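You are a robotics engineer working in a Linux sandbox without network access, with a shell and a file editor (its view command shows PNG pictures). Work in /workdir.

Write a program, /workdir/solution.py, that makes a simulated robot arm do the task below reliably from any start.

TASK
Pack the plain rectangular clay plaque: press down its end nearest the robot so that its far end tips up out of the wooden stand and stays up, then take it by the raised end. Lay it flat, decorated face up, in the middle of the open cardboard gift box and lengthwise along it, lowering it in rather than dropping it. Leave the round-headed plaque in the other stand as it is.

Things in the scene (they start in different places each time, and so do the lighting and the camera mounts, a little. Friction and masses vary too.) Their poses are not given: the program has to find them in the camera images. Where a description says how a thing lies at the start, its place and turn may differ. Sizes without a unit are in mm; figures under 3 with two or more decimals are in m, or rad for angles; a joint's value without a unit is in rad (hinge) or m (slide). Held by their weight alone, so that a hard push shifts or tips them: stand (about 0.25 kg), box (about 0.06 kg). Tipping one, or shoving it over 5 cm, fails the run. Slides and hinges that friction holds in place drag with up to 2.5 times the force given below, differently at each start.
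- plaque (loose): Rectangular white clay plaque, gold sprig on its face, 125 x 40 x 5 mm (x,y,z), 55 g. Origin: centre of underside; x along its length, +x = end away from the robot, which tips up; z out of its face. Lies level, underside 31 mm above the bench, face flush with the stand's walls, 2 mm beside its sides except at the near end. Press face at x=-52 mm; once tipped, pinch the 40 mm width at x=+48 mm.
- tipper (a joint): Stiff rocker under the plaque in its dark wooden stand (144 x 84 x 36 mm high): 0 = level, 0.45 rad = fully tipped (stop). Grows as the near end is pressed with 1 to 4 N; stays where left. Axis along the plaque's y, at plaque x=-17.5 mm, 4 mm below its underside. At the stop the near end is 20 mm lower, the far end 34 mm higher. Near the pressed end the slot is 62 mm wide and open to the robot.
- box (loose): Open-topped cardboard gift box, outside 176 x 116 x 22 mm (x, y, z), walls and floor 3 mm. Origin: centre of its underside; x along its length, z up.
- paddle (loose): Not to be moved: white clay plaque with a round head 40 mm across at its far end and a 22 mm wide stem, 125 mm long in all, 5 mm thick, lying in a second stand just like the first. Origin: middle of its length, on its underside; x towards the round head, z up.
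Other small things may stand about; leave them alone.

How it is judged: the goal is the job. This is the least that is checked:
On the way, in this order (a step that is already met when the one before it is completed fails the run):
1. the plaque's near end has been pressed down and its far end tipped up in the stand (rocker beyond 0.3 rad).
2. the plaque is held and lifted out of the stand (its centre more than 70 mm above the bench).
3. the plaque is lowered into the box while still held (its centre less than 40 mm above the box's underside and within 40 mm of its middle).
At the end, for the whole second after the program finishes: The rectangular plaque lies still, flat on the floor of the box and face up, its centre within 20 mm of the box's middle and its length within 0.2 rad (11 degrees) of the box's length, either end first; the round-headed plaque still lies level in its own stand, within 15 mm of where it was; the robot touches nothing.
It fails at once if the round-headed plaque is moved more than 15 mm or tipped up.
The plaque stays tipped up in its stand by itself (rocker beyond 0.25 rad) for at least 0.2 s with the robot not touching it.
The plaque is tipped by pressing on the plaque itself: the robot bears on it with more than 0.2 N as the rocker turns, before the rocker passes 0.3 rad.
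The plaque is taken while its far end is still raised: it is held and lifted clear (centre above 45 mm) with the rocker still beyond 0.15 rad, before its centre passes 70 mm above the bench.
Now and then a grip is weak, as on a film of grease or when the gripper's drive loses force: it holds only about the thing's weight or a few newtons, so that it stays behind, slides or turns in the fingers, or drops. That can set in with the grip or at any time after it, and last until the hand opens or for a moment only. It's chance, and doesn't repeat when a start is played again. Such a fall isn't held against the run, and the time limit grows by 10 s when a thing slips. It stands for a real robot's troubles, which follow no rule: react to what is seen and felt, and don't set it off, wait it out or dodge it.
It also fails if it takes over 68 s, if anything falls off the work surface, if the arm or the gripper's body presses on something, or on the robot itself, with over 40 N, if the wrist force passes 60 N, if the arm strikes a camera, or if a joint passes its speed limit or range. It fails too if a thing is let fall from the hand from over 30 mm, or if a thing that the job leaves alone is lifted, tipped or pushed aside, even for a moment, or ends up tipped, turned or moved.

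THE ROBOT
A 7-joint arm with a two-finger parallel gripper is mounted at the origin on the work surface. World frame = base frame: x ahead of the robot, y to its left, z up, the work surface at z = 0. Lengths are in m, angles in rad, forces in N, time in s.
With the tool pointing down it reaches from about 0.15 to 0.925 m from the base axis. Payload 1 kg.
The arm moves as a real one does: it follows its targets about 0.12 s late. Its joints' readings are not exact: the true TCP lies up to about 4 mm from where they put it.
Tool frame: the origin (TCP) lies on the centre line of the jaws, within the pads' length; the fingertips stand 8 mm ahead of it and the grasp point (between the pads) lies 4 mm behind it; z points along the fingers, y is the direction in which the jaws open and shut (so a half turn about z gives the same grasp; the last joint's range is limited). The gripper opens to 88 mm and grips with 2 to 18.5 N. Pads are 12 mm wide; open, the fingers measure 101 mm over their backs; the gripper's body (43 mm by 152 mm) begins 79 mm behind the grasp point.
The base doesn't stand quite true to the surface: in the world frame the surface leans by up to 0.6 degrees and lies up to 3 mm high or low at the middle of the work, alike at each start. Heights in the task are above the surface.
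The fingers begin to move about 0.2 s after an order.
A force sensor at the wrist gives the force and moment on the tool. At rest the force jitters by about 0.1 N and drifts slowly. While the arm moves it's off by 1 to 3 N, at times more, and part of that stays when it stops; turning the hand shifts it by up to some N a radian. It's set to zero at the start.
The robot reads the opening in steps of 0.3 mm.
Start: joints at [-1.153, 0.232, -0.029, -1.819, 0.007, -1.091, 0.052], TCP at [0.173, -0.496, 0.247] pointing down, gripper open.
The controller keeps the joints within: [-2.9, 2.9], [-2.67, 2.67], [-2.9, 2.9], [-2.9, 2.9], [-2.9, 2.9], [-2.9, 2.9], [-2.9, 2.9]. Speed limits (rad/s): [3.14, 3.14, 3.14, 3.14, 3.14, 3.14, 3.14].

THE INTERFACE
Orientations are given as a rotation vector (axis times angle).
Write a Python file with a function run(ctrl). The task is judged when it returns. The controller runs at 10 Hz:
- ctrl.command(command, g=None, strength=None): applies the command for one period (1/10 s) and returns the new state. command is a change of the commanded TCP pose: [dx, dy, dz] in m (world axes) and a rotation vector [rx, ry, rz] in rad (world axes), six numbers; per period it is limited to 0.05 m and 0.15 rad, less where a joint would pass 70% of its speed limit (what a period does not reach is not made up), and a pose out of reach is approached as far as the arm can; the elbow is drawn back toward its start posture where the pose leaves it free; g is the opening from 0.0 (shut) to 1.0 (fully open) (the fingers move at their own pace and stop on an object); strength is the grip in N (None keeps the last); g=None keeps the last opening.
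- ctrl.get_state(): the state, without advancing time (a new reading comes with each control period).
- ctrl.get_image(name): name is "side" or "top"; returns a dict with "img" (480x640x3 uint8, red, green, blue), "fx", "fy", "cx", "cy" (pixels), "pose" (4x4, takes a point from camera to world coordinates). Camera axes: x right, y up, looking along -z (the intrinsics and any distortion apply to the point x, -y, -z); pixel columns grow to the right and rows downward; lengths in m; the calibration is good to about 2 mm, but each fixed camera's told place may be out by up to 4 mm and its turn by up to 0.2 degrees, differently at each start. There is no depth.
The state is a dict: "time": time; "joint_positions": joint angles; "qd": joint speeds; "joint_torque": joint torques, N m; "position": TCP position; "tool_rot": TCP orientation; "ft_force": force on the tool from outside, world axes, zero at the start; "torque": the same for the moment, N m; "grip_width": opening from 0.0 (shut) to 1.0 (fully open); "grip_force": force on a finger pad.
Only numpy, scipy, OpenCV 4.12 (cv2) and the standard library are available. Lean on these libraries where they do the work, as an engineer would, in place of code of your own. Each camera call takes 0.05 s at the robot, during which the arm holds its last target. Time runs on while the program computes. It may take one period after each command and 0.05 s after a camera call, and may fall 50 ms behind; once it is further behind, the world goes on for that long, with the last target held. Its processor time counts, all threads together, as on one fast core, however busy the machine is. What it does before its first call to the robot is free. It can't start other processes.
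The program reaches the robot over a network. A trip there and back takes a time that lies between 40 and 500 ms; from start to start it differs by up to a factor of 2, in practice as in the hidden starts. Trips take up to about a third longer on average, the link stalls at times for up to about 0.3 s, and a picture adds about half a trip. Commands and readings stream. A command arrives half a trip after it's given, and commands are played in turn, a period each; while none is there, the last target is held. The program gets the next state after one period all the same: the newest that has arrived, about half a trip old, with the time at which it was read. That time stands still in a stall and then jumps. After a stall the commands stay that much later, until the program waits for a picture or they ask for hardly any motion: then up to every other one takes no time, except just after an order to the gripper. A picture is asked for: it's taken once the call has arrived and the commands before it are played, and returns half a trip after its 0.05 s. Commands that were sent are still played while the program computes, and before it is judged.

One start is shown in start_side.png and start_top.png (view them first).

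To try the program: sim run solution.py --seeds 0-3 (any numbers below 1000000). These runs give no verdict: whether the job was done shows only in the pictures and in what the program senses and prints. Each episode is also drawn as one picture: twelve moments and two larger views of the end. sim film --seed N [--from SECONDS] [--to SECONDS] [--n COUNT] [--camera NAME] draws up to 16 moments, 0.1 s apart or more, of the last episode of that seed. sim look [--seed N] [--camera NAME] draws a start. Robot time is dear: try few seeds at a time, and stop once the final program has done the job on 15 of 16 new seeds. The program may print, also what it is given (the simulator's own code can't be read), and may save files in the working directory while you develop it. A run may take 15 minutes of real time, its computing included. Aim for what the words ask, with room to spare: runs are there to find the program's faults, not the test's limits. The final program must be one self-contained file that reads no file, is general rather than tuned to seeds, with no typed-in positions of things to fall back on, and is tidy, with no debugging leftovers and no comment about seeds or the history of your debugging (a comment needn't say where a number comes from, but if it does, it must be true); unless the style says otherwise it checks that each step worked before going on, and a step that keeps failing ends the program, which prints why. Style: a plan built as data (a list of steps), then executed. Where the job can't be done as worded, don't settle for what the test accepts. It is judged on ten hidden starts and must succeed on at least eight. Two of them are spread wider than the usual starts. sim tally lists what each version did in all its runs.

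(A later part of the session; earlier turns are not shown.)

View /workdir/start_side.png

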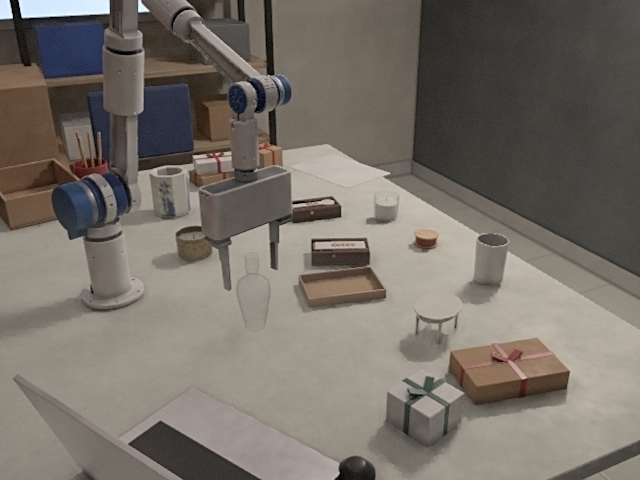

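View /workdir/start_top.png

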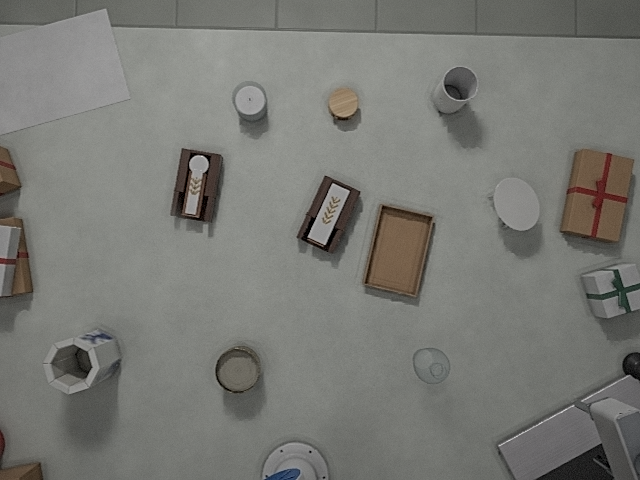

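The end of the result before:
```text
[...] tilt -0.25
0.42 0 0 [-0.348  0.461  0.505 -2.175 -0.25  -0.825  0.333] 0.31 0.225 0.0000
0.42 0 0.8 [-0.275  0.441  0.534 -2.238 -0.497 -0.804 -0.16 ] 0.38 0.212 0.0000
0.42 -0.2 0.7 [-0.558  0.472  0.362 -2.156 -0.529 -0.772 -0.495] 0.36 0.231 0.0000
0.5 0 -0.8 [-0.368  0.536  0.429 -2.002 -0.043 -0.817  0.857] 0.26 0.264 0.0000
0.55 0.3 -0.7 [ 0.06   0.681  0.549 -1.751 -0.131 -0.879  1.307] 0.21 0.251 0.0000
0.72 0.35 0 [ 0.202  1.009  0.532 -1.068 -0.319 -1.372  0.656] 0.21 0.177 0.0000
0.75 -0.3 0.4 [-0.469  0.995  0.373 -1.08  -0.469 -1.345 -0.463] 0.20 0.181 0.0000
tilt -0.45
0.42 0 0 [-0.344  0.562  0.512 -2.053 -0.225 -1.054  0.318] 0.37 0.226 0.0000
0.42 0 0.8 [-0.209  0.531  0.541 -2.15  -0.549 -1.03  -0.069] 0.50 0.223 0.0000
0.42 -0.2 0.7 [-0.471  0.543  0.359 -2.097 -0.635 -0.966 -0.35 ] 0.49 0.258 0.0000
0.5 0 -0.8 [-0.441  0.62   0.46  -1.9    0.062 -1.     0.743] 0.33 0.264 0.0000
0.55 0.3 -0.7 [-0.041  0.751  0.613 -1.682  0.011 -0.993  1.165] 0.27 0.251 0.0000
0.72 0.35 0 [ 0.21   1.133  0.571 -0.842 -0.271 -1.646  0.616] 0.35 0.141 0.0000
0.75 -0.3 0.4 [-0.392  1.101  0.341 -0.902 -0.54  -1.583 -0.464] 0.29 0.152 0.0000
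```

```bash
cd /workdir; cat > dev/vis.py <<'E'
import cv2, numpy as np
from scipy.spatial.transform import Rotation

class View:
    def __init__(self, shot):
        self.img = shot["img"]
        k = np.array([[shot["fx"], 0, shot["cx"]], [0, shot["fy"], shot["cy"]], [0, 0, 1]])
        self.eye = np.asarray(shot["pose"])[:3, 3]
        self.matrix = k @ np.diag([1.0, -1, -1]) @ np.linalg.inv(shot["pose"])[:3]
    def project(self, points):
        h = points @ self.matrix[:, :3].T + self.matrix[:, 3]
        return h[..., :2] / h[..., 2:]
    def on_plane(self, pixels, z):
        m = self.matrix
        h = np.linalg.inv(np.column_stack([m[:, 0], m[:, 1], m[:, 2] * z + m[:, 3]]))
        return cv2.perspectiveTransform(np.asarray(pixels, float).reshape(-1, 1, 2), h)[:, 0]

def outlines(view, mask, z, min_px=150):
    for c in cv2.findContours(mask.astype(np.uint8), cv2.RETR_EXTERNAL, cv2.CHAIN_APPROX_NONE)[0]:
        if cv2.contourArea(c) < min_px: continue
        mm = (view.on_plane(c, z) * 1000).astype(np.float32)
        centre, (a, b), deg = cv2.minAreaRect(mm)
        yaw = np.radians(deg if a >= b else deg + 90)
        yield c, np.array(centre), (yaw + np.pi/2) % np.pi - np.pi/2, max(a,b), min(a,b), cv2.contourArea(mm)/(a*b)
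E
cat > dev/t1.py <<'E'
import sys;sys.path.insert(0,'dev')
from vis import *
import pickle,glob
np.set_printoptions(precision=2,suppress=True,linewidth=200)
ims,log=pickle.load(open('dev/probe.pkl','rb'))
out=[]
for i in [1,2,3,4,5,6,8,9,10,11,12,13]:
    d=dict(ims['top']);d['img']=cv2.imread(f'pics/look_{i}.png')[:,:,::-1];v=View(d)
    f=cv2.GaussianBlur(v.img.astype(np.float32),(0,0),0.7)
    bench=np.median(f[100:400,100:540].reshape(-1,3),axis=0)
    n=f/bench;lum=n.mean(2);warm=(n[...,0]-n[...,2])/(lum+0.15)
    print(i,bench)
    for c,*r in outlines(v,warm>0.3,0.022):
        if 130<r[2]<220: print('  box',r[0],np.array(r[1:]),np.median(warm[cv2.drawContours(np.zeros((480,640),np.uint8),[c],0,1,-1)>0]))
    for c,*r in outlines(v,lum<0.62,0.036):
        if 110<r[2]<220: print('  dark',r[0],np.array(r[1:]))
    out.append(np.hstack([np.clip(lum*160,0,255),np.clip(warm*300+60,0,255)])[100:350,[*range(80,500),*range(720,1140)]])
cv2.imwrite('m.png',np.vstack([np.hstack(out[i:i+2]) for i in range(0,12,2)]))
E
python3 dev/t1.py
```

View /workdir/m.png

```text
1 [132.06 132.16 128.54]
  box [ 604.82 -628.75] [ -0.21 185.23 127.22   0.9 ] 0.37900466
  box [633.95 325.6 ] [ -0.25 168.43 118.43   0.97] 0.36722487
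  dark [  76.97 -587.92] [  1.57 114.2   68.99   0.38]
  dark [278.9  389.35] [  0.9  122.01  75.56   0.39]
  dark [458.03 579.23] [  0.07 170.09  71.4    0.65]
  dark [540.71 -32.  ] [ -0.39 156.52  99.59   0.88]
  dark [ 564.31 -227.73] [  0.17 148.85  98.19   0.9 ]
  dark [641.83 596.12] [  0.04 113.82  55.77   0.73]
  dark [ 604.49 -624.17] [ -0.15 198.24 141.43   0.59]
  dark [632.51 326.17] [ -0.25 168.16 108.49   0.17]
  dark [646.76 270.84] [  0.29 206.    98.61   0.1 ]
2 [130.84 132.13 131.65]
  box [412.43 248.78] [  0.04 165.69 113.39   0.96] 0.39406854
  box [ 608.18 -620.85] [ -0.16 180.68 122.58   0.91] 0.3982434
  dark [ 74.88 -79.63] [ -1.31 198.53  67.22   0.55]
  dark [  74.76 -540.32] [ -1.07 199.31 165.84   0.63]
  dark [ 211.23 -654.19] [ -0.79 126.26  71.05   0.37]
  dark [ 426.07 -632.48] [ -0.06 110.44  99.32   0.3 ]
  dark [411.82 249.41] [  0.04 163.24 106.34   0.17]
  dark [417.29 189.26] [  0.03 167.8    8.55   0.64]
  dark [500.38 -23.43] [  0.19 149.5   96.37   0.87]
  dark [ 578.5  -211.51] [  0.71 144.8   97.19   0.87]
  dark [ 610.44 -616.25] [ -0.19 198.87 133.15   0.89]
3 [116.86 117.6  119.17]
  box [513.32  29.38] [ -0.2  166.55 107.34   0.96] 0.38873035
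  box [ 588.9  -610.55] [ -0.21 179.37 121.95   0.91] 0.39471
  dark [  56.16 -575.89] [ -0.79 125.13  86.14   0.33]
  dark [228.17 108.65] [  1.15 124.44  95.09   0.72]
  dark [223.47 346.89] [  1.09 110.25  94.69   0.68]
  dark [ 388.89 -635.26] [  0.9  124.09  92.11   0.27]
  dark [451.7  566.03] [ -0.11 176.71  79.23   0.63]
  dark [ 526.32 -193.07] [ -0.16 142.19  98.12   0.9 ]
  dark [510.42  19.89] [ -0.2  167.73 127.65   0.91]
  dark [591.55 241.43] [ -0.35 141.57 105.73   0.95]
  dark [ 585.28 -603.09] [ -0.21 181.66 148.17   0.85]
  dark [635.32 590.79] [  0.04 117.16  65.89   0.69]
  dark [993.46 582.13] [  1.56 116.47  79.14   0.84]
4 [127.12 127.75 124.46]
  box [485.06 574.8 ] [  0.04 149.29 100.79   0.23] 0.36805165
  box [573.37 238.94] [ -0.01 163.17 105.54   0.97] 0.3103275
  box [ 602.17 -645.37] [ -0.1  185.66 116.57   0.82] 0.33226407
  dark [104.36 539.75] [  1.57 129.65 111.73   0.49]
  dark [231.55 324.28] [ -0.56 112.99 109.09   0.33]
  dark [ 428.2  -235.86] [ -0.15 150.48 104.45   0.88]
  dark [566.45 228.  ] [ -0.02 176.13 123.42   0.26]
  dark [586.61 -89.04] [ -0.07 154.05 100.41   0.88]
  dark [ 595.31 -644.07] [ -0.25 198.6  133.14   0.8 ]
  dark [ 983.2  -657.96] [  1.54 112.94  85.98   0.86]
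5 [127.34 124.68 125.15]
  box [455.48 581.16] [  0.1  149.44  87.99   0.26] 0.343486
  box [543.37 -84.16] [ -0.03 162.84 106.36   0.96] 0.34809533
  box [ 581.51 -638.75] [ -0.19 181.67 123.5    0.88] 0.35592994
  dark [ 117.93 -492.26] [ -1.1  172.83  10.47   0.66]
  dark [234.87  86.18] [  1.51 128.87 110.36   0.39]
  dark [ 414.12 -637.  ] [ -0.06 119.54  88.95   0.6 ]
  dark [545.47 -81.48] [ -0.03 171.86 113.11   0.96]
  dark [ 563.92 -221.49] [ -0.21 152.18  90.45   0.91]
  dark [ 579.79 -628.75] [ -0.2  209.17 128.78   0.87]
  dark [664.21 202.09] [ -0.2  151.01  92.93   0.9 ]
6 [117.06 119.01 117.59]
  box [ 498.7  -300.71] [ -0.13 166.53 108.36   0.96] 0.3826418
  box [ 613.89 -618.97] [ -0.16 180.46 123.6    0.9 ] 0.37780303
  dark [240.08  96.84] [ -1.3  129.38  90.74   0.75]
  dark [280.42 368.22] [  0.73 121.11  96.81   0.47]
  dark [455.81 -71.02] [ -0.14 150.32 102.47   0.89]
  dark [457.34 568.08] [  0.12 161.71  86.54   0.58]
  dark [ 500.18 -301.89] [ -0.16 175.57 119.62   0.91]
  dark [599.09 236.38] [ -0.43 158.41 104.16   0.9 ]
  dark [ 612.62 -618.19] [ -0.2  193.64 140.42   0.9 ]
8 [116.45 117.58 118.25]
  box [ 589.05 -626.92] [ -0.29 182.22 122.6    0.85] 0.35473573
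  box [ 661.44 -258.6 ] [  0.17 148.15 104.27   0.79] 0.31974626
  dark [548.91  91.63] [ -0.06 145.32  83.04   0.95]
  dark [558.05 251.14] [ -0.34 150.69  90.73   0.92]
  dark [ 653.8  -256.44] [  0.16 178.15 120.92   0.94]
9 [128.27 128.5  127.59]
  box [431.88 304.84] [ -0.14 166.34 114.53   0.95] 0.35102972
  box [ 476.   -265.64] [  0.14 134.31  22.53   0.45] 0.32610834
  box [ 584.17 -648.58] [ -0.13 186.4  115.62   0.85] 0.36025628
  dark [221.99 104.16] [  0.17 111.64  93.2    0.74]
  dark [ 339.78 -642.96] [ -0.06 114.68  68.69   0.24]
  dark [423.61 300.5 ] [ -0.14 185.04 120.2    0.92]
  dark [ 463.57 -234.85] [  0.14 156.41  90.48   0.9 ]
  dark [ 588.04 -104.42] [ -0.4  157.73  99.47   0.87]
  dark [ 570.79 -631.17] [ -0.06 218.92 118.23   0.82]
10 [116.21 117.45 113.2 ]
  box [ 452.36 -121.64] [ -0.15 166.91 108.37   0.95] 0.37591863
  box [ 585.83 -612.16] [ -0.24 180.59 123.08   0.9 ] 0.3767279
  dark [ 105.77 -593.05] [  1.54 140.25 128.52   0.45]
  dark [ 398.38 -622.18] [ -1.52 117.26 111.36   0.29]
  dark [385.81 113.83] [  0.13 155.68  98.19   0.85]
  dark [ 456.68 -115.03] [ -0.17 174.54 123.17   0.93]
  dark [471.68 586.58] [  0.04 185.76  60.87   0.53]
  dark [517.26 316.25] [  0.53 157.7   97.89   0.89]
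  dark [ 590.   -599.83] [ -0.23 192.56 134.21   0.5 ]
11 [127.45 127.13 121.62]
  box [ 611.15 -617.82] [ -0.11 178.99 124.97   0.86] 0.3471531
  box [620.41 240.65] [ -0.2  164.64 106.55   0.96] 0.33479196
  dark [  75.53 -139.79] [  1.57 214.99  61.33   0.43]
  dark [269.64 362.37] [  0.76 110.41  85.02   0.37]
  dark [447.36 557.03] [  0.29 168.01  85.99   0.51]
  dark [ 594.93 -100.27] [ -0.18 153.17  97.99   0.89]
  dark [616.79 583.81] [  0.04 116.58  78.32   0.69]
  dark [618.04 238.2 ] [ -0.2  163.48 106.41   0.18]
  dark [ 611.99 -615.27] [ -0.2  195.29 137.13   0.87]
  dark [633.19 188.5 ] [  0.32 198.39  89.04   0.11]
  dark [ 641.2  -249.95] [  0.3  142.22  96.22   0.94]
12 [117.39 116.72 114.52]
  box [544.99 181.89] [ -0.11 140.64  88.31   0.6 ] 0.30925024
  box [ 604.8  -612.59] [ -0.26 180.64 121.71   0.88] 0.3569151
  dark [  77.35 -518.05] [  1.57 163.55  69.     0.55]
  dark [ 101.81 -651.2 ] [  0.27 115.89  45.28   0.66]
  dark [103.13 -62.71] [ -1.18 183.24 103.02   0.42]
  dark [122.98 550.37] [  0.04 153.67 104.65   0.4 ]
  dark [ 415.14 -622.06] [  1.56 119.64 104.92   0.29]
  dark [490.02 -59.52] [ -0.7  150.83  81.25   0.93]
  dark [ 520.77 -246.85] [  0.11 151.35  95.26   0.88]
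  dark [511.97 583.93] [  0.11 191.22  73.56   0.52]
  dark [540.8  182.55] [ -0.11 176.44 117.77   0.2 ]
  dark [ 605.98 -611.3 ] [ -0.25 201.99 136.17   0.89]
  dark [688.41 597.93] [  0.04 140.94  55.96   0.78]
13 [128.64 129.14 124.97]
  box [ 422.09 -136.23] [  0.01 163.99 106.71   0.97] 0.36595124
  box [443.21 579.08] [  0.14 151.31  99.91   0.27] 0.365928
  box [ 601.01 -639.52] [ -0.18 180.78 123.69   0.89] 0.36990476
  dark [  46.9 -601.7] [ -1.08 111.67  53.14   0.52]
  dark [ 89.87 548.05] [  1.57 110.52  82.65   0.47]
  dark [224.46  97.56] [  0.01 125.52  86.04   0.73]
  dark [ 422.32 -136.02] [ -0.01 161.63 105.57   0.12]
  dark [451.64 564.57] [  0.04 161.5  103.23   0.51]
  dark [481.41 124.22] [ -0.26 154.12  88.75   0.87]
  dark [601.   -13.95] [ -0.11 144.32  90.45   0.89]
  dark [609.27 584.61] [  0.04 139.68  76.1    0.39]
  dark [ 607.1  -628.56] [ -0.14 190.36 130.2    0.3 ]
[ WARN:0@0.598] global loadsave.cpp:1063 imwrite_ Unsupported depth image for selected encoder is fallbacked to CV_8U.
```

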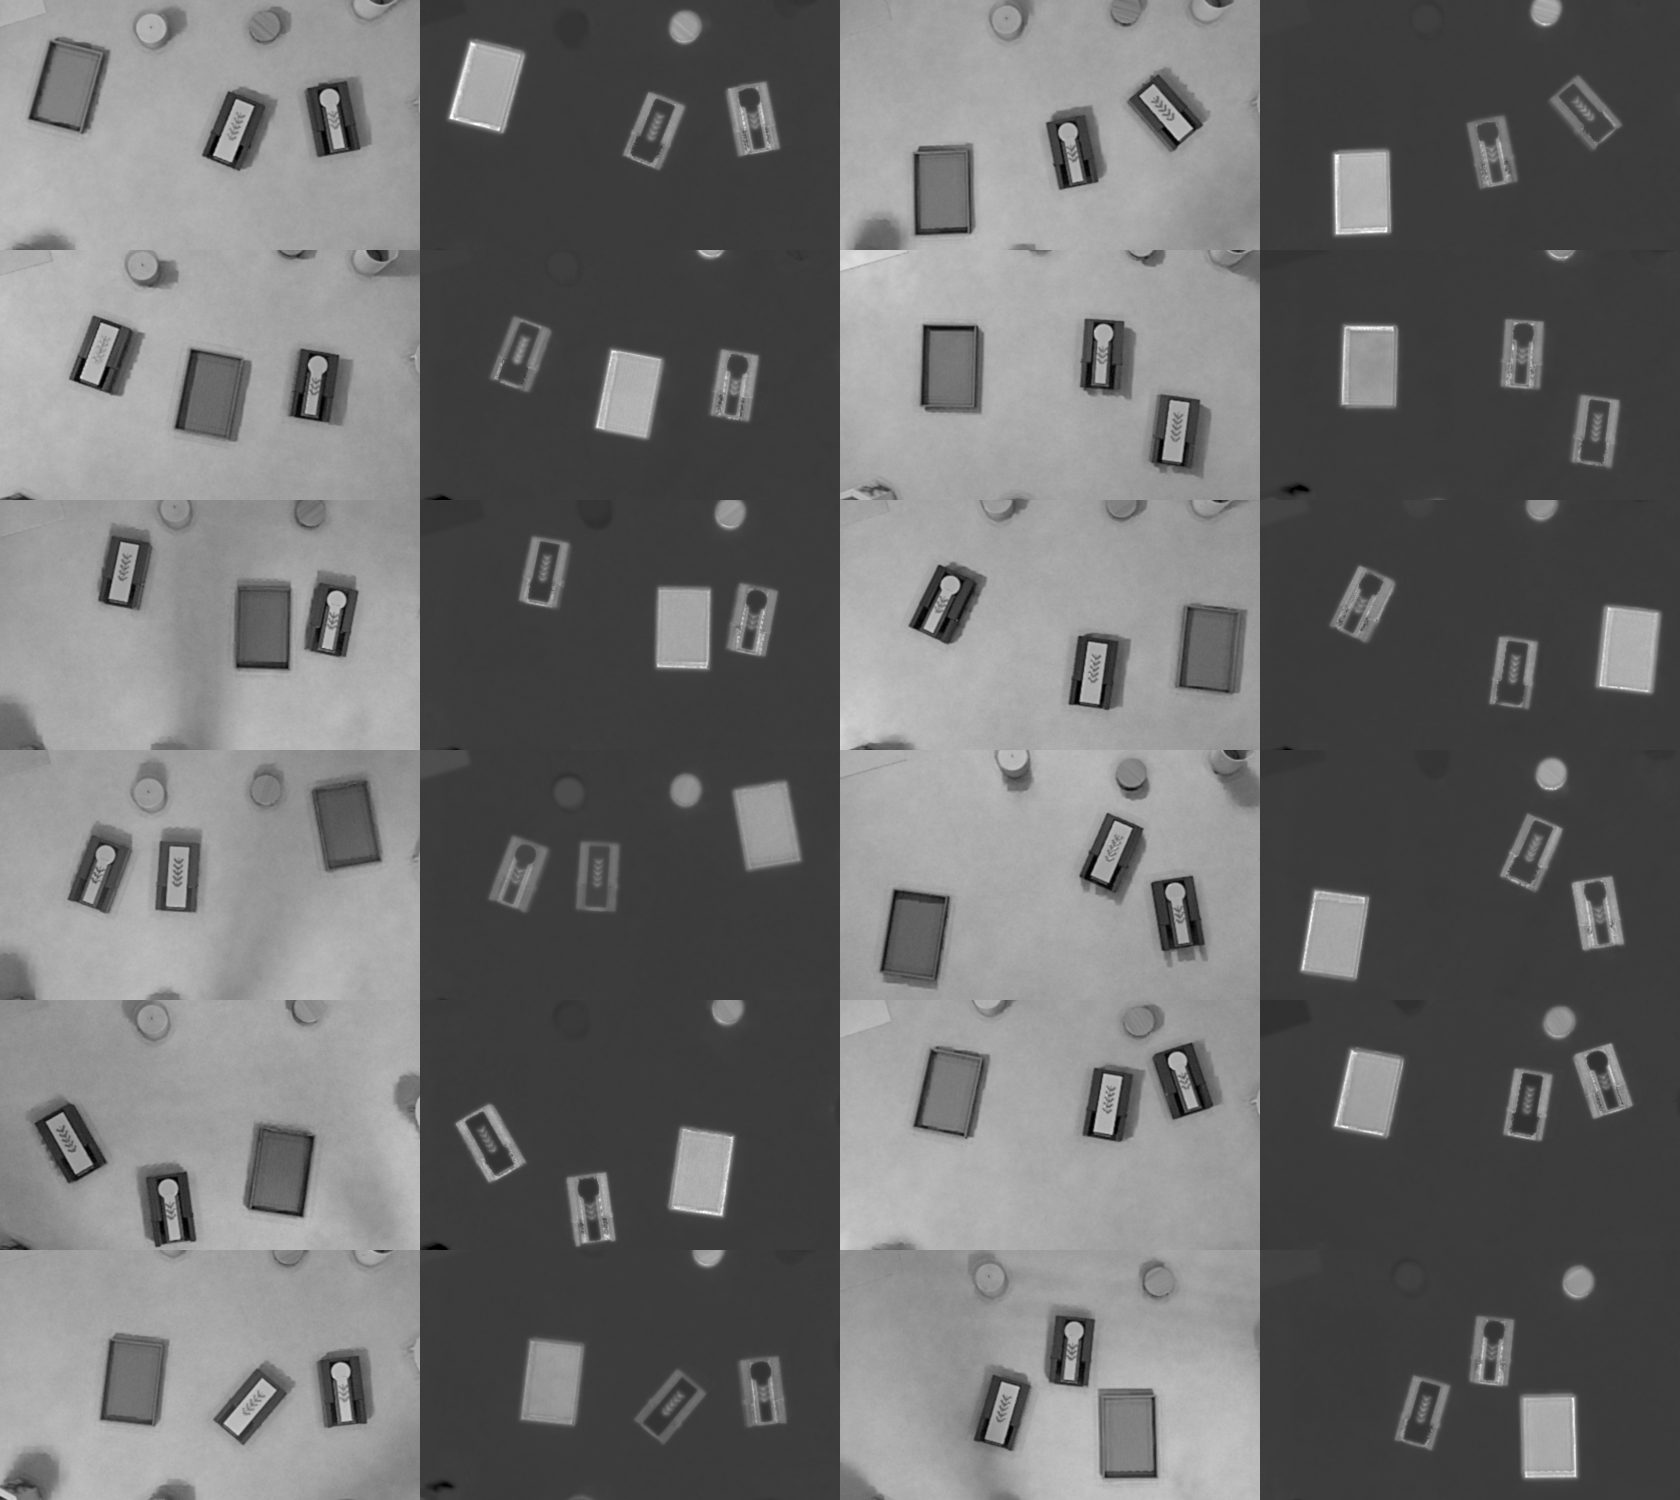

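```bash
cd /workdir; cat >> dev/vis.py <<'E'

def channels(view):
    f = cv2.GaussianBlur(view.img.astype(np.float32), (0, 0), 0.7)
    n = f / np.median(f[::4, ::4].reshape(-1, 3), axis=0).astype(np.float32)
    lum = n.mean(2)
    return lum, (n[..., 0] - n[..., 2]) / (lum + 0.15), (n[..., 0] - n[..., 1]) / (lum + 0.15)

def rects(view, mask, z):
    for c in cv2.findContours(mask.astype(np.uint8), cv2.RETR_LIST, cv2.CHAIN_APPROX_NONE)[0]:
        if not 300 < cv2.contourArea(c) < 12000: continue
        mm = (view.on_plane(c, z) * 1000).astype(np.float32)
        centre, (a, b), deg = cv2.minAreaRect(mm)
        yaw = np.radians(deg if a >= b else deg + 90)
        yield c, np.array(centre)/1000, (yaw + np.pi/2) % np.pi - np.pi/2, max(a,b), min(a,b), cv2.contourArea(mm)/(a*b)

def find(view):
    lum, warm, red = channels(view)
    P = [(abs(l-124)+abs(w-39)+60*(1-f), c, y, l, w, f) for t in np.arange(.5,1.2,.1) for _,c,y,l,w,f in rects(view, lum>t, .036)]
    B = []
    for t in np.arange(.1,.36,.04):
        for k,c,y,l,w,f in rects(view, warm>t, .018):
            m=cv2.drawContours(np.zeros(lum.shape,np.uint8),[k],0,1,-1)>0
            B.append((abs(l-176)+abs(w-116)+100*(1-f)+200*np.mean(red[m]>np.median(red[m])+.2), c,y,l,w,f))
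    return sorted(P,key=lambda t:t[0]), sorted(B,key=lambda t:t[0])
E
cat > dev/t1.py <<'E'
import sys;sys.path.insert(0,'dev')
from vis import *
import pickle,glob
np.set_printoptions(precision=3,suppress=True,linewidth=200)
ims,log=pickle.load(open('dev/probe.pkl','rb'))
for i in [1,2,3,4,5,6,8,9,10,11,12,13]:
    d=dict(ims['top']);d['img']=cv2.imread(f'pics/look_{i}.png')[:,:,::-1];v=View(d)
    for L in find(v):
        o=[x for x in L if np.linalg.norm(x[1]-L[0][1])>.03][0]
        print(i,np.hstack(L[0]),np.hstack(o))
E
python3 dev/t1.py
cat > dev/rec.py <<'E'

import pickle as _pk, os as _os, traceback as _tb
class _Rec:
    def __init__(s,c): s.c=c; s.log=[]; s.ims=[]
    def command(s,cmd,g=None,strength=None):
        st=s.c.command(cmd,g=g,strength=strength); s.log.append((np.array(cmd),g,strength,st)); return st
    def get_state(s): return s.c.get_state()
    def get_image(s,n):
        d=s.c.get_image(n); s.ims.append((n,d,s.c.get_state())); return d
_run=run
def run(ctrl):
    r=_Rec(ctrl)
    try: _run(r)
    except Exception: print(_tb.format_exc())
    key='%d'%(abs(r.ims[0][1]['pose'][0,3])*1e6)
    print('rec',key)
    _pk.dump((r.ims,r.log),open('dev/rec/%s_%s.pkl'%(TAG,key),'wb'))
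E
mkdir -p dev/rec
cat > dev/exp_body.py <<'E'
TAG='exp'
def hand(yaw,tilt): return Rotation.from_euler('ZY',[yaw,-tilt])*Rotation.from_euler('x',np.pi)
def run(ctrl):
    np.set_printoptions(precision=2,suppress=True,linewidth=200)
    s=ctrl.get_state(); p=np.array(s['position']); r=Rotation.from_rotvec(s['tool_rot'])
    P,B=find(View(ctrl.get_image('top'))); ctrl.get_image('side')
    _,c,yaw,*_=P[0]; _,bc,byaw,*_=B[0]
    def show(t=''): print(t,'%.2f'%s['time'],p*1000,s['position']*1000,s['ft_force'],'%.1f %.1f'%(s['grip_width']*88,s['grip_force']))
    def go(tip,r1,n,g=None,w=5,v=False,st=None):
        nonlocal p,r,s
        dp=np.array(tip)-r1.apply([0,0,.008])-p; dr=(r1*r.inv()).as_rotvec()
        u=np.linspace(0,1,n+1); u=np.r_[np.diff(3*u**2-2*u**3),np.zeros(w)]
        for k in u:
            s=ctrl.command(np.r_[dp*k,dr*k],g=g,strength=st); p=p+dp*k
            if v: show()
        r=r1
    def shots(): ctrl.get_image('top');ctrl.get_image('side')
    def probe(thr,step,n):
        nonlocal p,s
        f0=s['ft_force'][2]
        for i in range(n):
            s=ctrl.command([0,0,-step,0,0,0]);p[2]-=step;show()
            if s['ft_force'][2]-f0>thr: break
        for i in range(5): s=ctrl.command(np.zeros(6));show('w')
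    Y=Rotation.from_euler('z',yaw)
    W=lambda x,z: np.r_[c,0]+Y.apply([x,0,z])
    go(W(-.052,.2),hand(yaw,0),22,0.,0)
    go(W(-.052,.046),r,10,w=7)
    probe(12,.0007,60)
    zs=s['position'][2]-.008; dz=zs-.0232; print('dz',dz)
    go(W(-.06,.1),r,8,w=0)
    shots()
    h=hand(yaw,.2); tip=W(.0387,.0613+dz)+hand(yaw,.45).apply([0,0,.005])
    go(tip-h.apply([0,0,.04]),h,10,g=.8,w=2)
    go(tip,h,8);shots()
    go(tip,h,1,g=0.,w=12,v=True,st=18.5);shots()
    go(tip+[0,0,.03],h,8,v=True);shots()
    go(tip+[0,0,.06],hand(yaw,-.25),10);shots()
    tip=np.r_[bc,0]+Rotation.from_euler('z',byaw).apply([.048,0,.12])
    go(tip,hand(byaw,-.25),20);shots()
    tip[2]=.016+dz
    go(tip,r,12);shots()
    probe(2,.0007,40)
    go(p+r.apply([0,0,.008]),r,1,g=.7,w=8,v=True)
    go(tip+[0,0,.15],r,10,w=0)
    go([.35,-.1,.25],hand(0,0),15);shots()
E
cat dev/vis.py dev/exp_body.py dev/rec.py > dev/exp.py; sim run dev/exp.py --seeds 0
```

```text
1 [  4.441   0.538  -0.022  -0.386 123.648  38.759   0.936] [ 22.68    0.561  -0.224   0.098 123.835  38.543   0.632]
1 [ 10.983   0.637   0.326  -0.251 176.558 121.389   0.951] [ 59.157   0.564  -0.228   0.172 147.788  90.425   0.946]
2 [  5.486   0.575  -0.212   0.704 122.812  40.245   0.949] [ 22.425   0.492  -0.017   0.148 126.664  40.319   0.693]
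2 [  6.78    0.415   0.25    0.032 175.542 118.79    0.965] [ 51.861   0.608  -0.623  -0.175 183.262 123.716   0.931]
3 [  5.434   0.596   0.254  -0.343 123.892  40.686   0.939] [ 22.432   0.526  -0.188  -0.153 125.7    39.931   0.67 ]
3 [  6.744   0.513   0.028  -0.196 173.754 116.714   0.962] [ 58.466   0.589  -0.613  -0.206 179.986 122.369   0.907]
4 [  6.2     0.434  -0.229  -0.153 122.069  39.277   0.933] [ 22.438   0.591  -0.082  -0.064 128.285  39.774   0.71 ]
4 [  8.849   0.572   0.237  -0.015 172.643 115.465   0.964] [ 67.576   0.595  -0.082  -0.059 145.316  85.875   0.932]
5 [  6.783   0.661   0.204  -0.194 123.177  40.642   0.928] [ 20.318   0.557  -0.226  -0.205 128.525  40.555   0.763]
5 [  4.726   0.546  -0.084  -0.03  175.445 116.451   0.963] [ 64.312   0.582  -0.641  -0.195 183.284 124.53    0.904]
6 [  5.598   0.452  -0.062  -0.15  122.931  39.601   0.935] [ 23.03    0.596   0.251  -0.452 124.204  39.119   0.622]
6 [  8.16    0.501  -0.301  -0.129 172.642 115.975   0.952] [ 56.189   0.614  -0.621  -0.178 182.797 124.567   0.923]
8 [  5.27    0.547   0.093  -0.063 124.047  40.143   0.932] [ 23.705   0.553   0.257  -0.369 126.327  40.027   0.661]
8 [  6.733   0.656  -0.26    0.156 175.595 118.43    0.961] [ 58.77    0.589  -0.629  -0.24  184.026 124.304   0.906]
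9 [  4.656   0.598  -0.1    -0.421 123.974  39.821   0.937] [ 23.169   0.47   -0.232   0.076 123.688  39.683   0.63 ]
9 [  7.533   0.43    0.306  -0.145 175.535 119.438   0.964] [ 62.384   0.471  -0.237   0.146 145.131  89.194   0.953]
10 [  4.143   0.515   0.314   0.529 124.126  39.351   0.939] [ 20.904   0.378   0.107   0.095 123.575  41.134   0.694]
10 [  6.176   0.454  -0.121  -0.16  175.238 117.165   0.958] [ 56.402   0.516   0.317   0.525 149.718  90.762   0.952]
11 [  6.236   0.593  -0.092  -0.177 122.051  39.44    0.936] [ 24.247   0.64   -0.25    0.295 125.72   40.14    0.644]
11 [  7.832   0.623   0.238  -0.198 174.281 117.472   0.954] [ 60.851   0.611  -0.62   -0.138 182.413 125.771   0.904]
12 [  5.234   0.485  -0.055  -0.712 123.512  40.526   0.946] [ 20.091   0.512  -0.243   0.017 124.925  39.329   0.686]
12 [  6.809   0.539   0.189  -0.106 175.132 118.088   0.961] [ 56.269   0.604  -0.614  -0.229 183.768 124.163   0.925]
13 [  7.245   0.474   0.124  -0.277 122.95   41.179   0.933] [ 24.184   0.598  -0.021  -0.065 124.098  39.489   0.607]
13 [  5.215   0.425  -0.135   0.009 174.701 115.559   0.965] [ 59.947   0.602  -0.642  -0.179 181.404 124.112   0.895]
seed 0: ran (30.47 s)
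  peaks (forces smoothed over 0.04 s; joint_speed as a share of its limit): {'wrist_N': 16.85, 'joint_speed': 0.35}
  printed:
     4.30 [490.16  -2.6   53.3 ] [490.17  -3.12  54.4 ] [-1.1  -0.12  0.06] 0.3 0.0
     4.40 [490.16  -2.6   52.6 ] [490.26  -3.1   54.24] [-1.32 -0.05  0.1 ] 0.3 0.0
     4.50 [490.16  -2.6   51.9 ] [490.26  -3.1   53.66] [-0.98 -0.14 -0.02] 0.3 0.0
     4.60 [490.16  -2.6   51.2 ] [490.23  -3.1   52.93] [-0.94 -0.04 -0.01] 0.3 0.0
     4.70 [490.16  -2.6   50.5 ] [490.23  -3.1   52.22] [-1.25 -0.2   0.08] 0.3 0.0
     4.80 [490.16  -2.6   49.8 ] [490.24  -3.1   51.53] [-1.11 -0.2  -0.16] 0.3 0.0
     4.90 [490.16  -2.6   49.1 ] [490.26  -3.09  50.83] [-0.99 -0.21 -0.02] 0.3 0.0
     5.00 [490.16  -2.6   48.4 ] [490.26  -3.1   50.14] [-1.09 -0.23  0.04] 0.3 0.0
     5.10 [490.16  -2.6   47.7 ] [490.27  -3.1   49.45] [-1.28 -0.21 -0.21] 0.3 0.0
     5.20 [490.16  -2.6   47.  ] [490.26  -3.1   48.74] [-1.25 -0.42 -0.2 ] 0.3 0.0
     5.30 [490.16  -2.6   46.3 ] [490.27  -3.1   48.06] [-0.96 -0.23 -0.12] 0.3 0.0
     5.40 [490.16  -2.6   45.6 ] [490.27  -3.09  47.35] [-1.27  0.02 -0.25] 0.3 0.0
     5.50 [490.16  -2.6   44.9 ] [490.27  -3.1   46.65] [-1.31 -0.35 -0.1 ] 0.3 0.0
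     5.60 [490.16  -2.6   44.2 ] [490.26  -3.1   45.95] [-1.23 -0.37 -0.  ] 0.3 0.0
     5.70 [490.16  -2.6   43.5 ] [490.27  -3.09  45.25] [-1.21 -0.21  0.07] 0.3 0.0
     5.80 [490.16  -2.6   42.8 ] [490.28  -3.1   44.55] [-1.01 -0.19 -0.02] 0.3 0.0
     5.90 [490.16  -2.6   42.1 ] [490.27  -3.09  43.85] [-1.03 -0.38  0.18] 0.3 0.0
     6.00 [490.16  -2.6   41.4 ] [490.29  -3.09  43.38] [-1.61  0.07  2.66] 0.3 1.2
     6.10 [490.16  -2.6   40.7 ] [490.34  -3.05  42.8 ] [-1.89  0.36  2.94] 0.3 1.4
     6.20 [490.16  -2.6   40.  ] [490.26  -3.01  42.01] [-2.06  0.22  3.03] 0.3 1.5
     6.30 [490.16  -2.6   39.3 ] [490.16  -2.98  41.18] [-2.34  0.1   2.93] 0.3 1.5
     6.40 [490.16  -2.6   38.6 ] [490.11  -2.95  40.38] [-2.28  0.31  2.8 ] 0.3 1.5
     6.50 [490.16  -2.6   37.9 ] [490.08  -2.96  39.62] [-2.44  0.5   2.91] 0.3 1.5
     6.60 [490.16  -2.6   37.2 ] [490.06  -2.97  38.89] [-2.47  0.36  2.95] 0.3 1.5
     6.70 [490.16  -2.6   36.5 ] [490.05  -2.98  38.17] [-2.28  0.59  3.03] 0.3 1.6
     6.80 [490.16  -2.6   35.8 ] [490.15  -3.04  37.49] [-2.46  0.46  2.89] 0.3 1.5
     6.90 [490.16  -2.6   35.1 ] [490.26  -3.11  36.84] [-2.62  0.39  3.15] 0.3 1.5
     7.00 [490.16  -2.6   34.4 ] [490.26  -3.12  36.15] [-2.44  0.7   2.81] 0.3 1.5
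     7.10 [490.16  -2.6   33.7 ] [490.26  -3.11  35.44] [-2.38  0.67  2.83] 0.3 1.5
     7.20 [490.16  -2.6   33.  ] [490.26  -3.11  34.74] [-2.42  0.61  2.65] 0.3 1.5
     7.30 [490.16  -2.6   32.3 ] [490.25  -3.11  34.03] [-2.29  0.5   2.54] 0.3 1.5
     7.40 [490.16  -2.6   31.6 ] [490.26  -3.11  33.34] [-2.29  0.42  2.78] 0.3 1.4
     7.50 [490.16  -2.6   30.9 ] [490.28  -3.12  32.64] [-2.17  0.28  2.59] 0.3 1.4
     7.60 [490.16  -2.6   30.2 ] [490.32  -3.12  31.96] [-2.11  0.41  2.46] 0.3 1.4
     7.70 [490.16  -2.6   29.5 ] [490.37  -3.13  31.28] [-2.05  0.42  2.42] 0.3 1.4
     7.80 [490.16  -2.6   28.8 ] [490.42  -3.15  30.59] [-1.72  0.57  2.45] 0.3 1.3
     7.90 [490.16  -2.6   28.1 ] [490.51  -3.17  30.15] [-2.85  0.71  5.82] 0.3 3.0
     8.00 [490.16  -2.6   27.4 ] [490.58  -3.18  29.91] [-3.91  0.83  9.15] 0.3 4.8
     8.10 [490.16  -2.6   26.7 ] [490.64  -3.2   29.71] [-4.79  1.24 12.61] 0.3 6.5
    w 8.20 [490.16  -2.6   26.7 ] [490.7   -3.21  29.51] [-6.11  1.27 15.85] 0.3 8.2
    w 8.30 [490.16  -2.6   26.7 ] [491.49  -3.33  29.49] [-5.33  0.95 15.93] 0.3 8.2
    w 8.40 [490.16  -2.6   26.7 ] [491.6   -3.36  29.48] [-5.64  0.86 16.24] 0.3 8.3
    w 8.50 [490.16  -2.6   26.7 ] [491.59  -3.35  29.48] [-5.51  1.07 16.19] 0.3 8.3
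    w 8.60 [490.16  -2.6   26.7 ] [491.59  -3.34  29.47] [-5.69  0.99 16.33] 0.3 8.3
    dz -0.001729141240520076
     12.68 [574.71 -37.    62.91] [574.55 -37.68  63.14] [-0.94 -0.14 -0.29] 70.5 0.0
     12.78 [574.71 -37.    62.91] [574.54 -37.56  63.15] [-1.02 -0.11 -0.12] 70.5 0.0
     12.88 [574.71 -37.    62.91] [574.51 -37.52  63.17] [-0.91 -0.07 -0.12] 69.8 0.0
     12.98 [574.71 -37.    62.91] [574.47 -37.5   63.19] [-0.98 -0.11 -0.07] 56.2 0.0
     13.08 [574.71 -37.    62.91] [574.4  -37.5   63.05] [-0.76 -0.1   0.08] 39.6 18.5
     13.18 [574.71 -37.    62.91] [574.4  -37.51  63.03] [-1.08 -0.07 -0.03] 39.6 18.5
     13.28 [574.71 -37.    62.91] [574.41 -37.52  63.04] [-1.28 -0.26 -0.01] 39.6 18.5
     13.38 [574.71 -37.    62.91] [574.44 -37.51  63.05] [-1.3  -0.08 -0.22] 39.6 18.5
     13.48 [574.71 -37.    62.91] [574.51 -37.47  63.07] [-1.51  0.08 -0.25] 39.6 18.5
     13.58 [574.71 -37.    62.91] [574.66 -37.44  63.14] [-1.27  0.01 -0.35] 39.6 18.5
     13.68 [574.71 -37.    62.91] [574.76 -37.44  63.19] [-1.04  0.01 -0.52] 39.6 18.5
     13.78 [574.71 -37.    62.91] [574.82 -37.45  63.23] [-1.12  0.01 -0.52] 39.6 18.5
     13.88 [574.71 -37.    62.91] [574.84 -37.47  63.25] [-1.04 -0.16 -0.76] 39.6 18.5
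     14.33 [574.71 -37.    64.2 ] [574.86 -37.48  63.29] [-1.09 -0.05 -0.6 ] 39.6 18.5
     14.43 [574.71 -37.    67.6 ] [574.8  -37.48  63.32] [-1.   -0.27 -0.87] 39.6 18.5
     14.53 [574.71 -37.    72.4 ] [574.44 -37.5   63.9 ] [-0.83 -0.01 -0.67] 39.6 18.5
     14.63 [574.71 -37.    77.91] [574.37 -37.6   67.21] [-1.02 -0.53 -1.19] 39.6 18.5
     14.73 [574.71 -37.    83.42] [574.65 -37.58  72.47] [-1.14 -0.4  -0.75] 39.6 18.5
     14.83 [574.71 -37.    88.22] [574.85 -37.54  78.3 ] [-1.53 -0.14 -1.2 ] 39.6 18.5
     14.93 [574.71 -37.    91.62] [574.95 -37.52  83.89] [-1.04 -0.38 -1.04] 39.6 18.5
     15.03 [574.71 -37.    92.91] [575.   -37.51  88.59] [-1.1  -0.4  -0.82] 39.6 18.5
     15.13 [574.71 -37.    92.91] [575.03 -37.49  91.78] [-1.51 -0.03 -0.74] 39.6 18.5
     15.23 [574.71 -37.    92.91] [574.96 -37.5   93.09] [-0.94 -0.44 -0.85] 39.6 18.5
     15.33 [574.71 -37.    92.91] [574.79 -37.51  93.19] [-1.06 -0.2  -0.91] 39.6 18.5
     15.43 [574.71 -37.    92.91] [574.74 -37.51  93.19] [-1.11 -0.21 -0.83] 39.6 18.5
     15.53 [574.71 -37.    92.91] [574.73 -37.52  93.18] [-1.09 -0.29 -0.88] 39.6 18.5
     22.71 [685.26 313.84  21.32] [685.26 313.29  22.28] [-1.02 -0.15 -0.18] 39.6 18.5
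     22.81 [685.26 313.84  20.62] [685.28 313.27  22.23] [-1.39 -0.25 -0.17] 39.6 18.5
     22.91 [685.26 313.84  19.92] [685.35 313.21  21.64] [-1.36 -0.01 -0.03] 39.6 18.5
     23.01 [685.26 313.84  19.22] [685.35 313.33  20.93] [-1.43 -0.06 -0.13] 39.6 18.5
     23.11 [685.26 313.84  18.52] [685.4  313.39  20.27] [-1.29 -0.29 -0.14] 39.6 18.5
     23.21 [685.26 313.84  17.82] [685.46 313.42  19.62] [-1.3  -0.16 -0.27] 39.6 18.5
     23.31 [685.26 313.84  17.12] [685.53 313.43  18.98] [-1.36 -0.08 -0.25] 39.6 18.5
     23.41 [685.26 313.84  16.42] [685.6  313.44  18.33] [-1.3  -0.25 -0.14] 39.6 18.5
     23.51 [685.26 313.84  15.72] [685.64 313.44  17.66] [-1.22  0.02 -0.21] 39.6 18.5
     23.61 [685.26 313.84  15.02] [685.47 313.38  16.84] [-1.08 -0.26 -0.36] 39.6 18.5
     23.71 [685.26 313.84  14.32] [685.41 313.36  16.1 ] [-1.46 -0.39 -0.18] 39.6 18.5
     23.81 [685.26 313.84  13.62] [685.39 313.35  15.39] [-1.11 -0.26 -0.27] 39.6 18.5
     23.91 [685.26 313.84  12.92] [685.39 313.34  14.69] [-1.   -0.5  -0.25] 39.6 18.5
     24.01 [685.26 313.84  12.22] [685.38 313.35  13.99] [-1.47 -0.3  -0.19] 39.6 18.5
     24.11 [685.26 313.84  11.52] [685.42 313.36  13.48] [-1.23 -0.22  1.07] 39.6 19.2
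     24.21 [685.26 313.84  10.82] [685.44 313.37  13.3 ] [-1.69 -0.55  2.53] 39.6 20.0
    w 24.31 [685.26 313.84  10.82] [685.49 313.39  13.12] [-2.49 -1.01  4.75] 39.6 21.2
    w 24.41 [685.26 313.84  10.82] [685.51 313.4   12.99] [-3.08 -1.04  6.46] 39.6 22.0
    w 24.51 [685.26 313.84  10.82] [685.51 313.41  12.99] [-3.1  -1.4   6.54] 39.6 22.0
    w 24.61 [685.26 313.84  10.82] [685.51 313.4   12.98] [-2.95 -1.14  6.56] 39.6 22.0
    w 24.71 [685.26 313.84  10.82] [685.51 313.39  12.97] [-3.05 -1.31  6.45] 39.6 22.0
     24.81 [685.26 313.84  10.82] [685.5  313.4   12.98] [-3.18 -1.22  6.49] 39.6 22.0
     24.91 [685.26 313.84  10.82] [685.5  313.41  12.98] [-3.14 -1.18  6.54] 39.6 22.0
     25.01 [685.26 313.84  10.82] [685.49 313.31  12.98] [-3.44 -2.21  6.99] 40.2 3.7
     25.11 [685.26 313.84  10.82] [685.99 312.19  12.98] [-2.61 -3.05  7.  ] 53.9 3.5
     25.21 [685.26 313.84  10.82] [686.11 311.83  12.99] [-2.6  -2.84  7.56] 60.5 3.6
     25.31 [685.26 313.84  10.82] [686.12 311.78  12.98] [-2.66 -2.93  7.57] 61.5 3.6
     25.41 [685.26 313.84  10.82] [686.12 311.76  12.98] [-2.85 -2.64  7.36] 61.5 3.6
     25.51 [685.26 313.84  10.82] [686.13 311.75  12.98] [-2.77 -2.84  7.49] 61.5 3.6
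     25.61 [685.26 313.84  10.82] [686.12 311.73  12.99] [-2.8  -2.73  7.42] 61.5 3.6
    rec 432643
seed 0 drawn, picture: /workdir/pics/film_2_0.png
1 run
```

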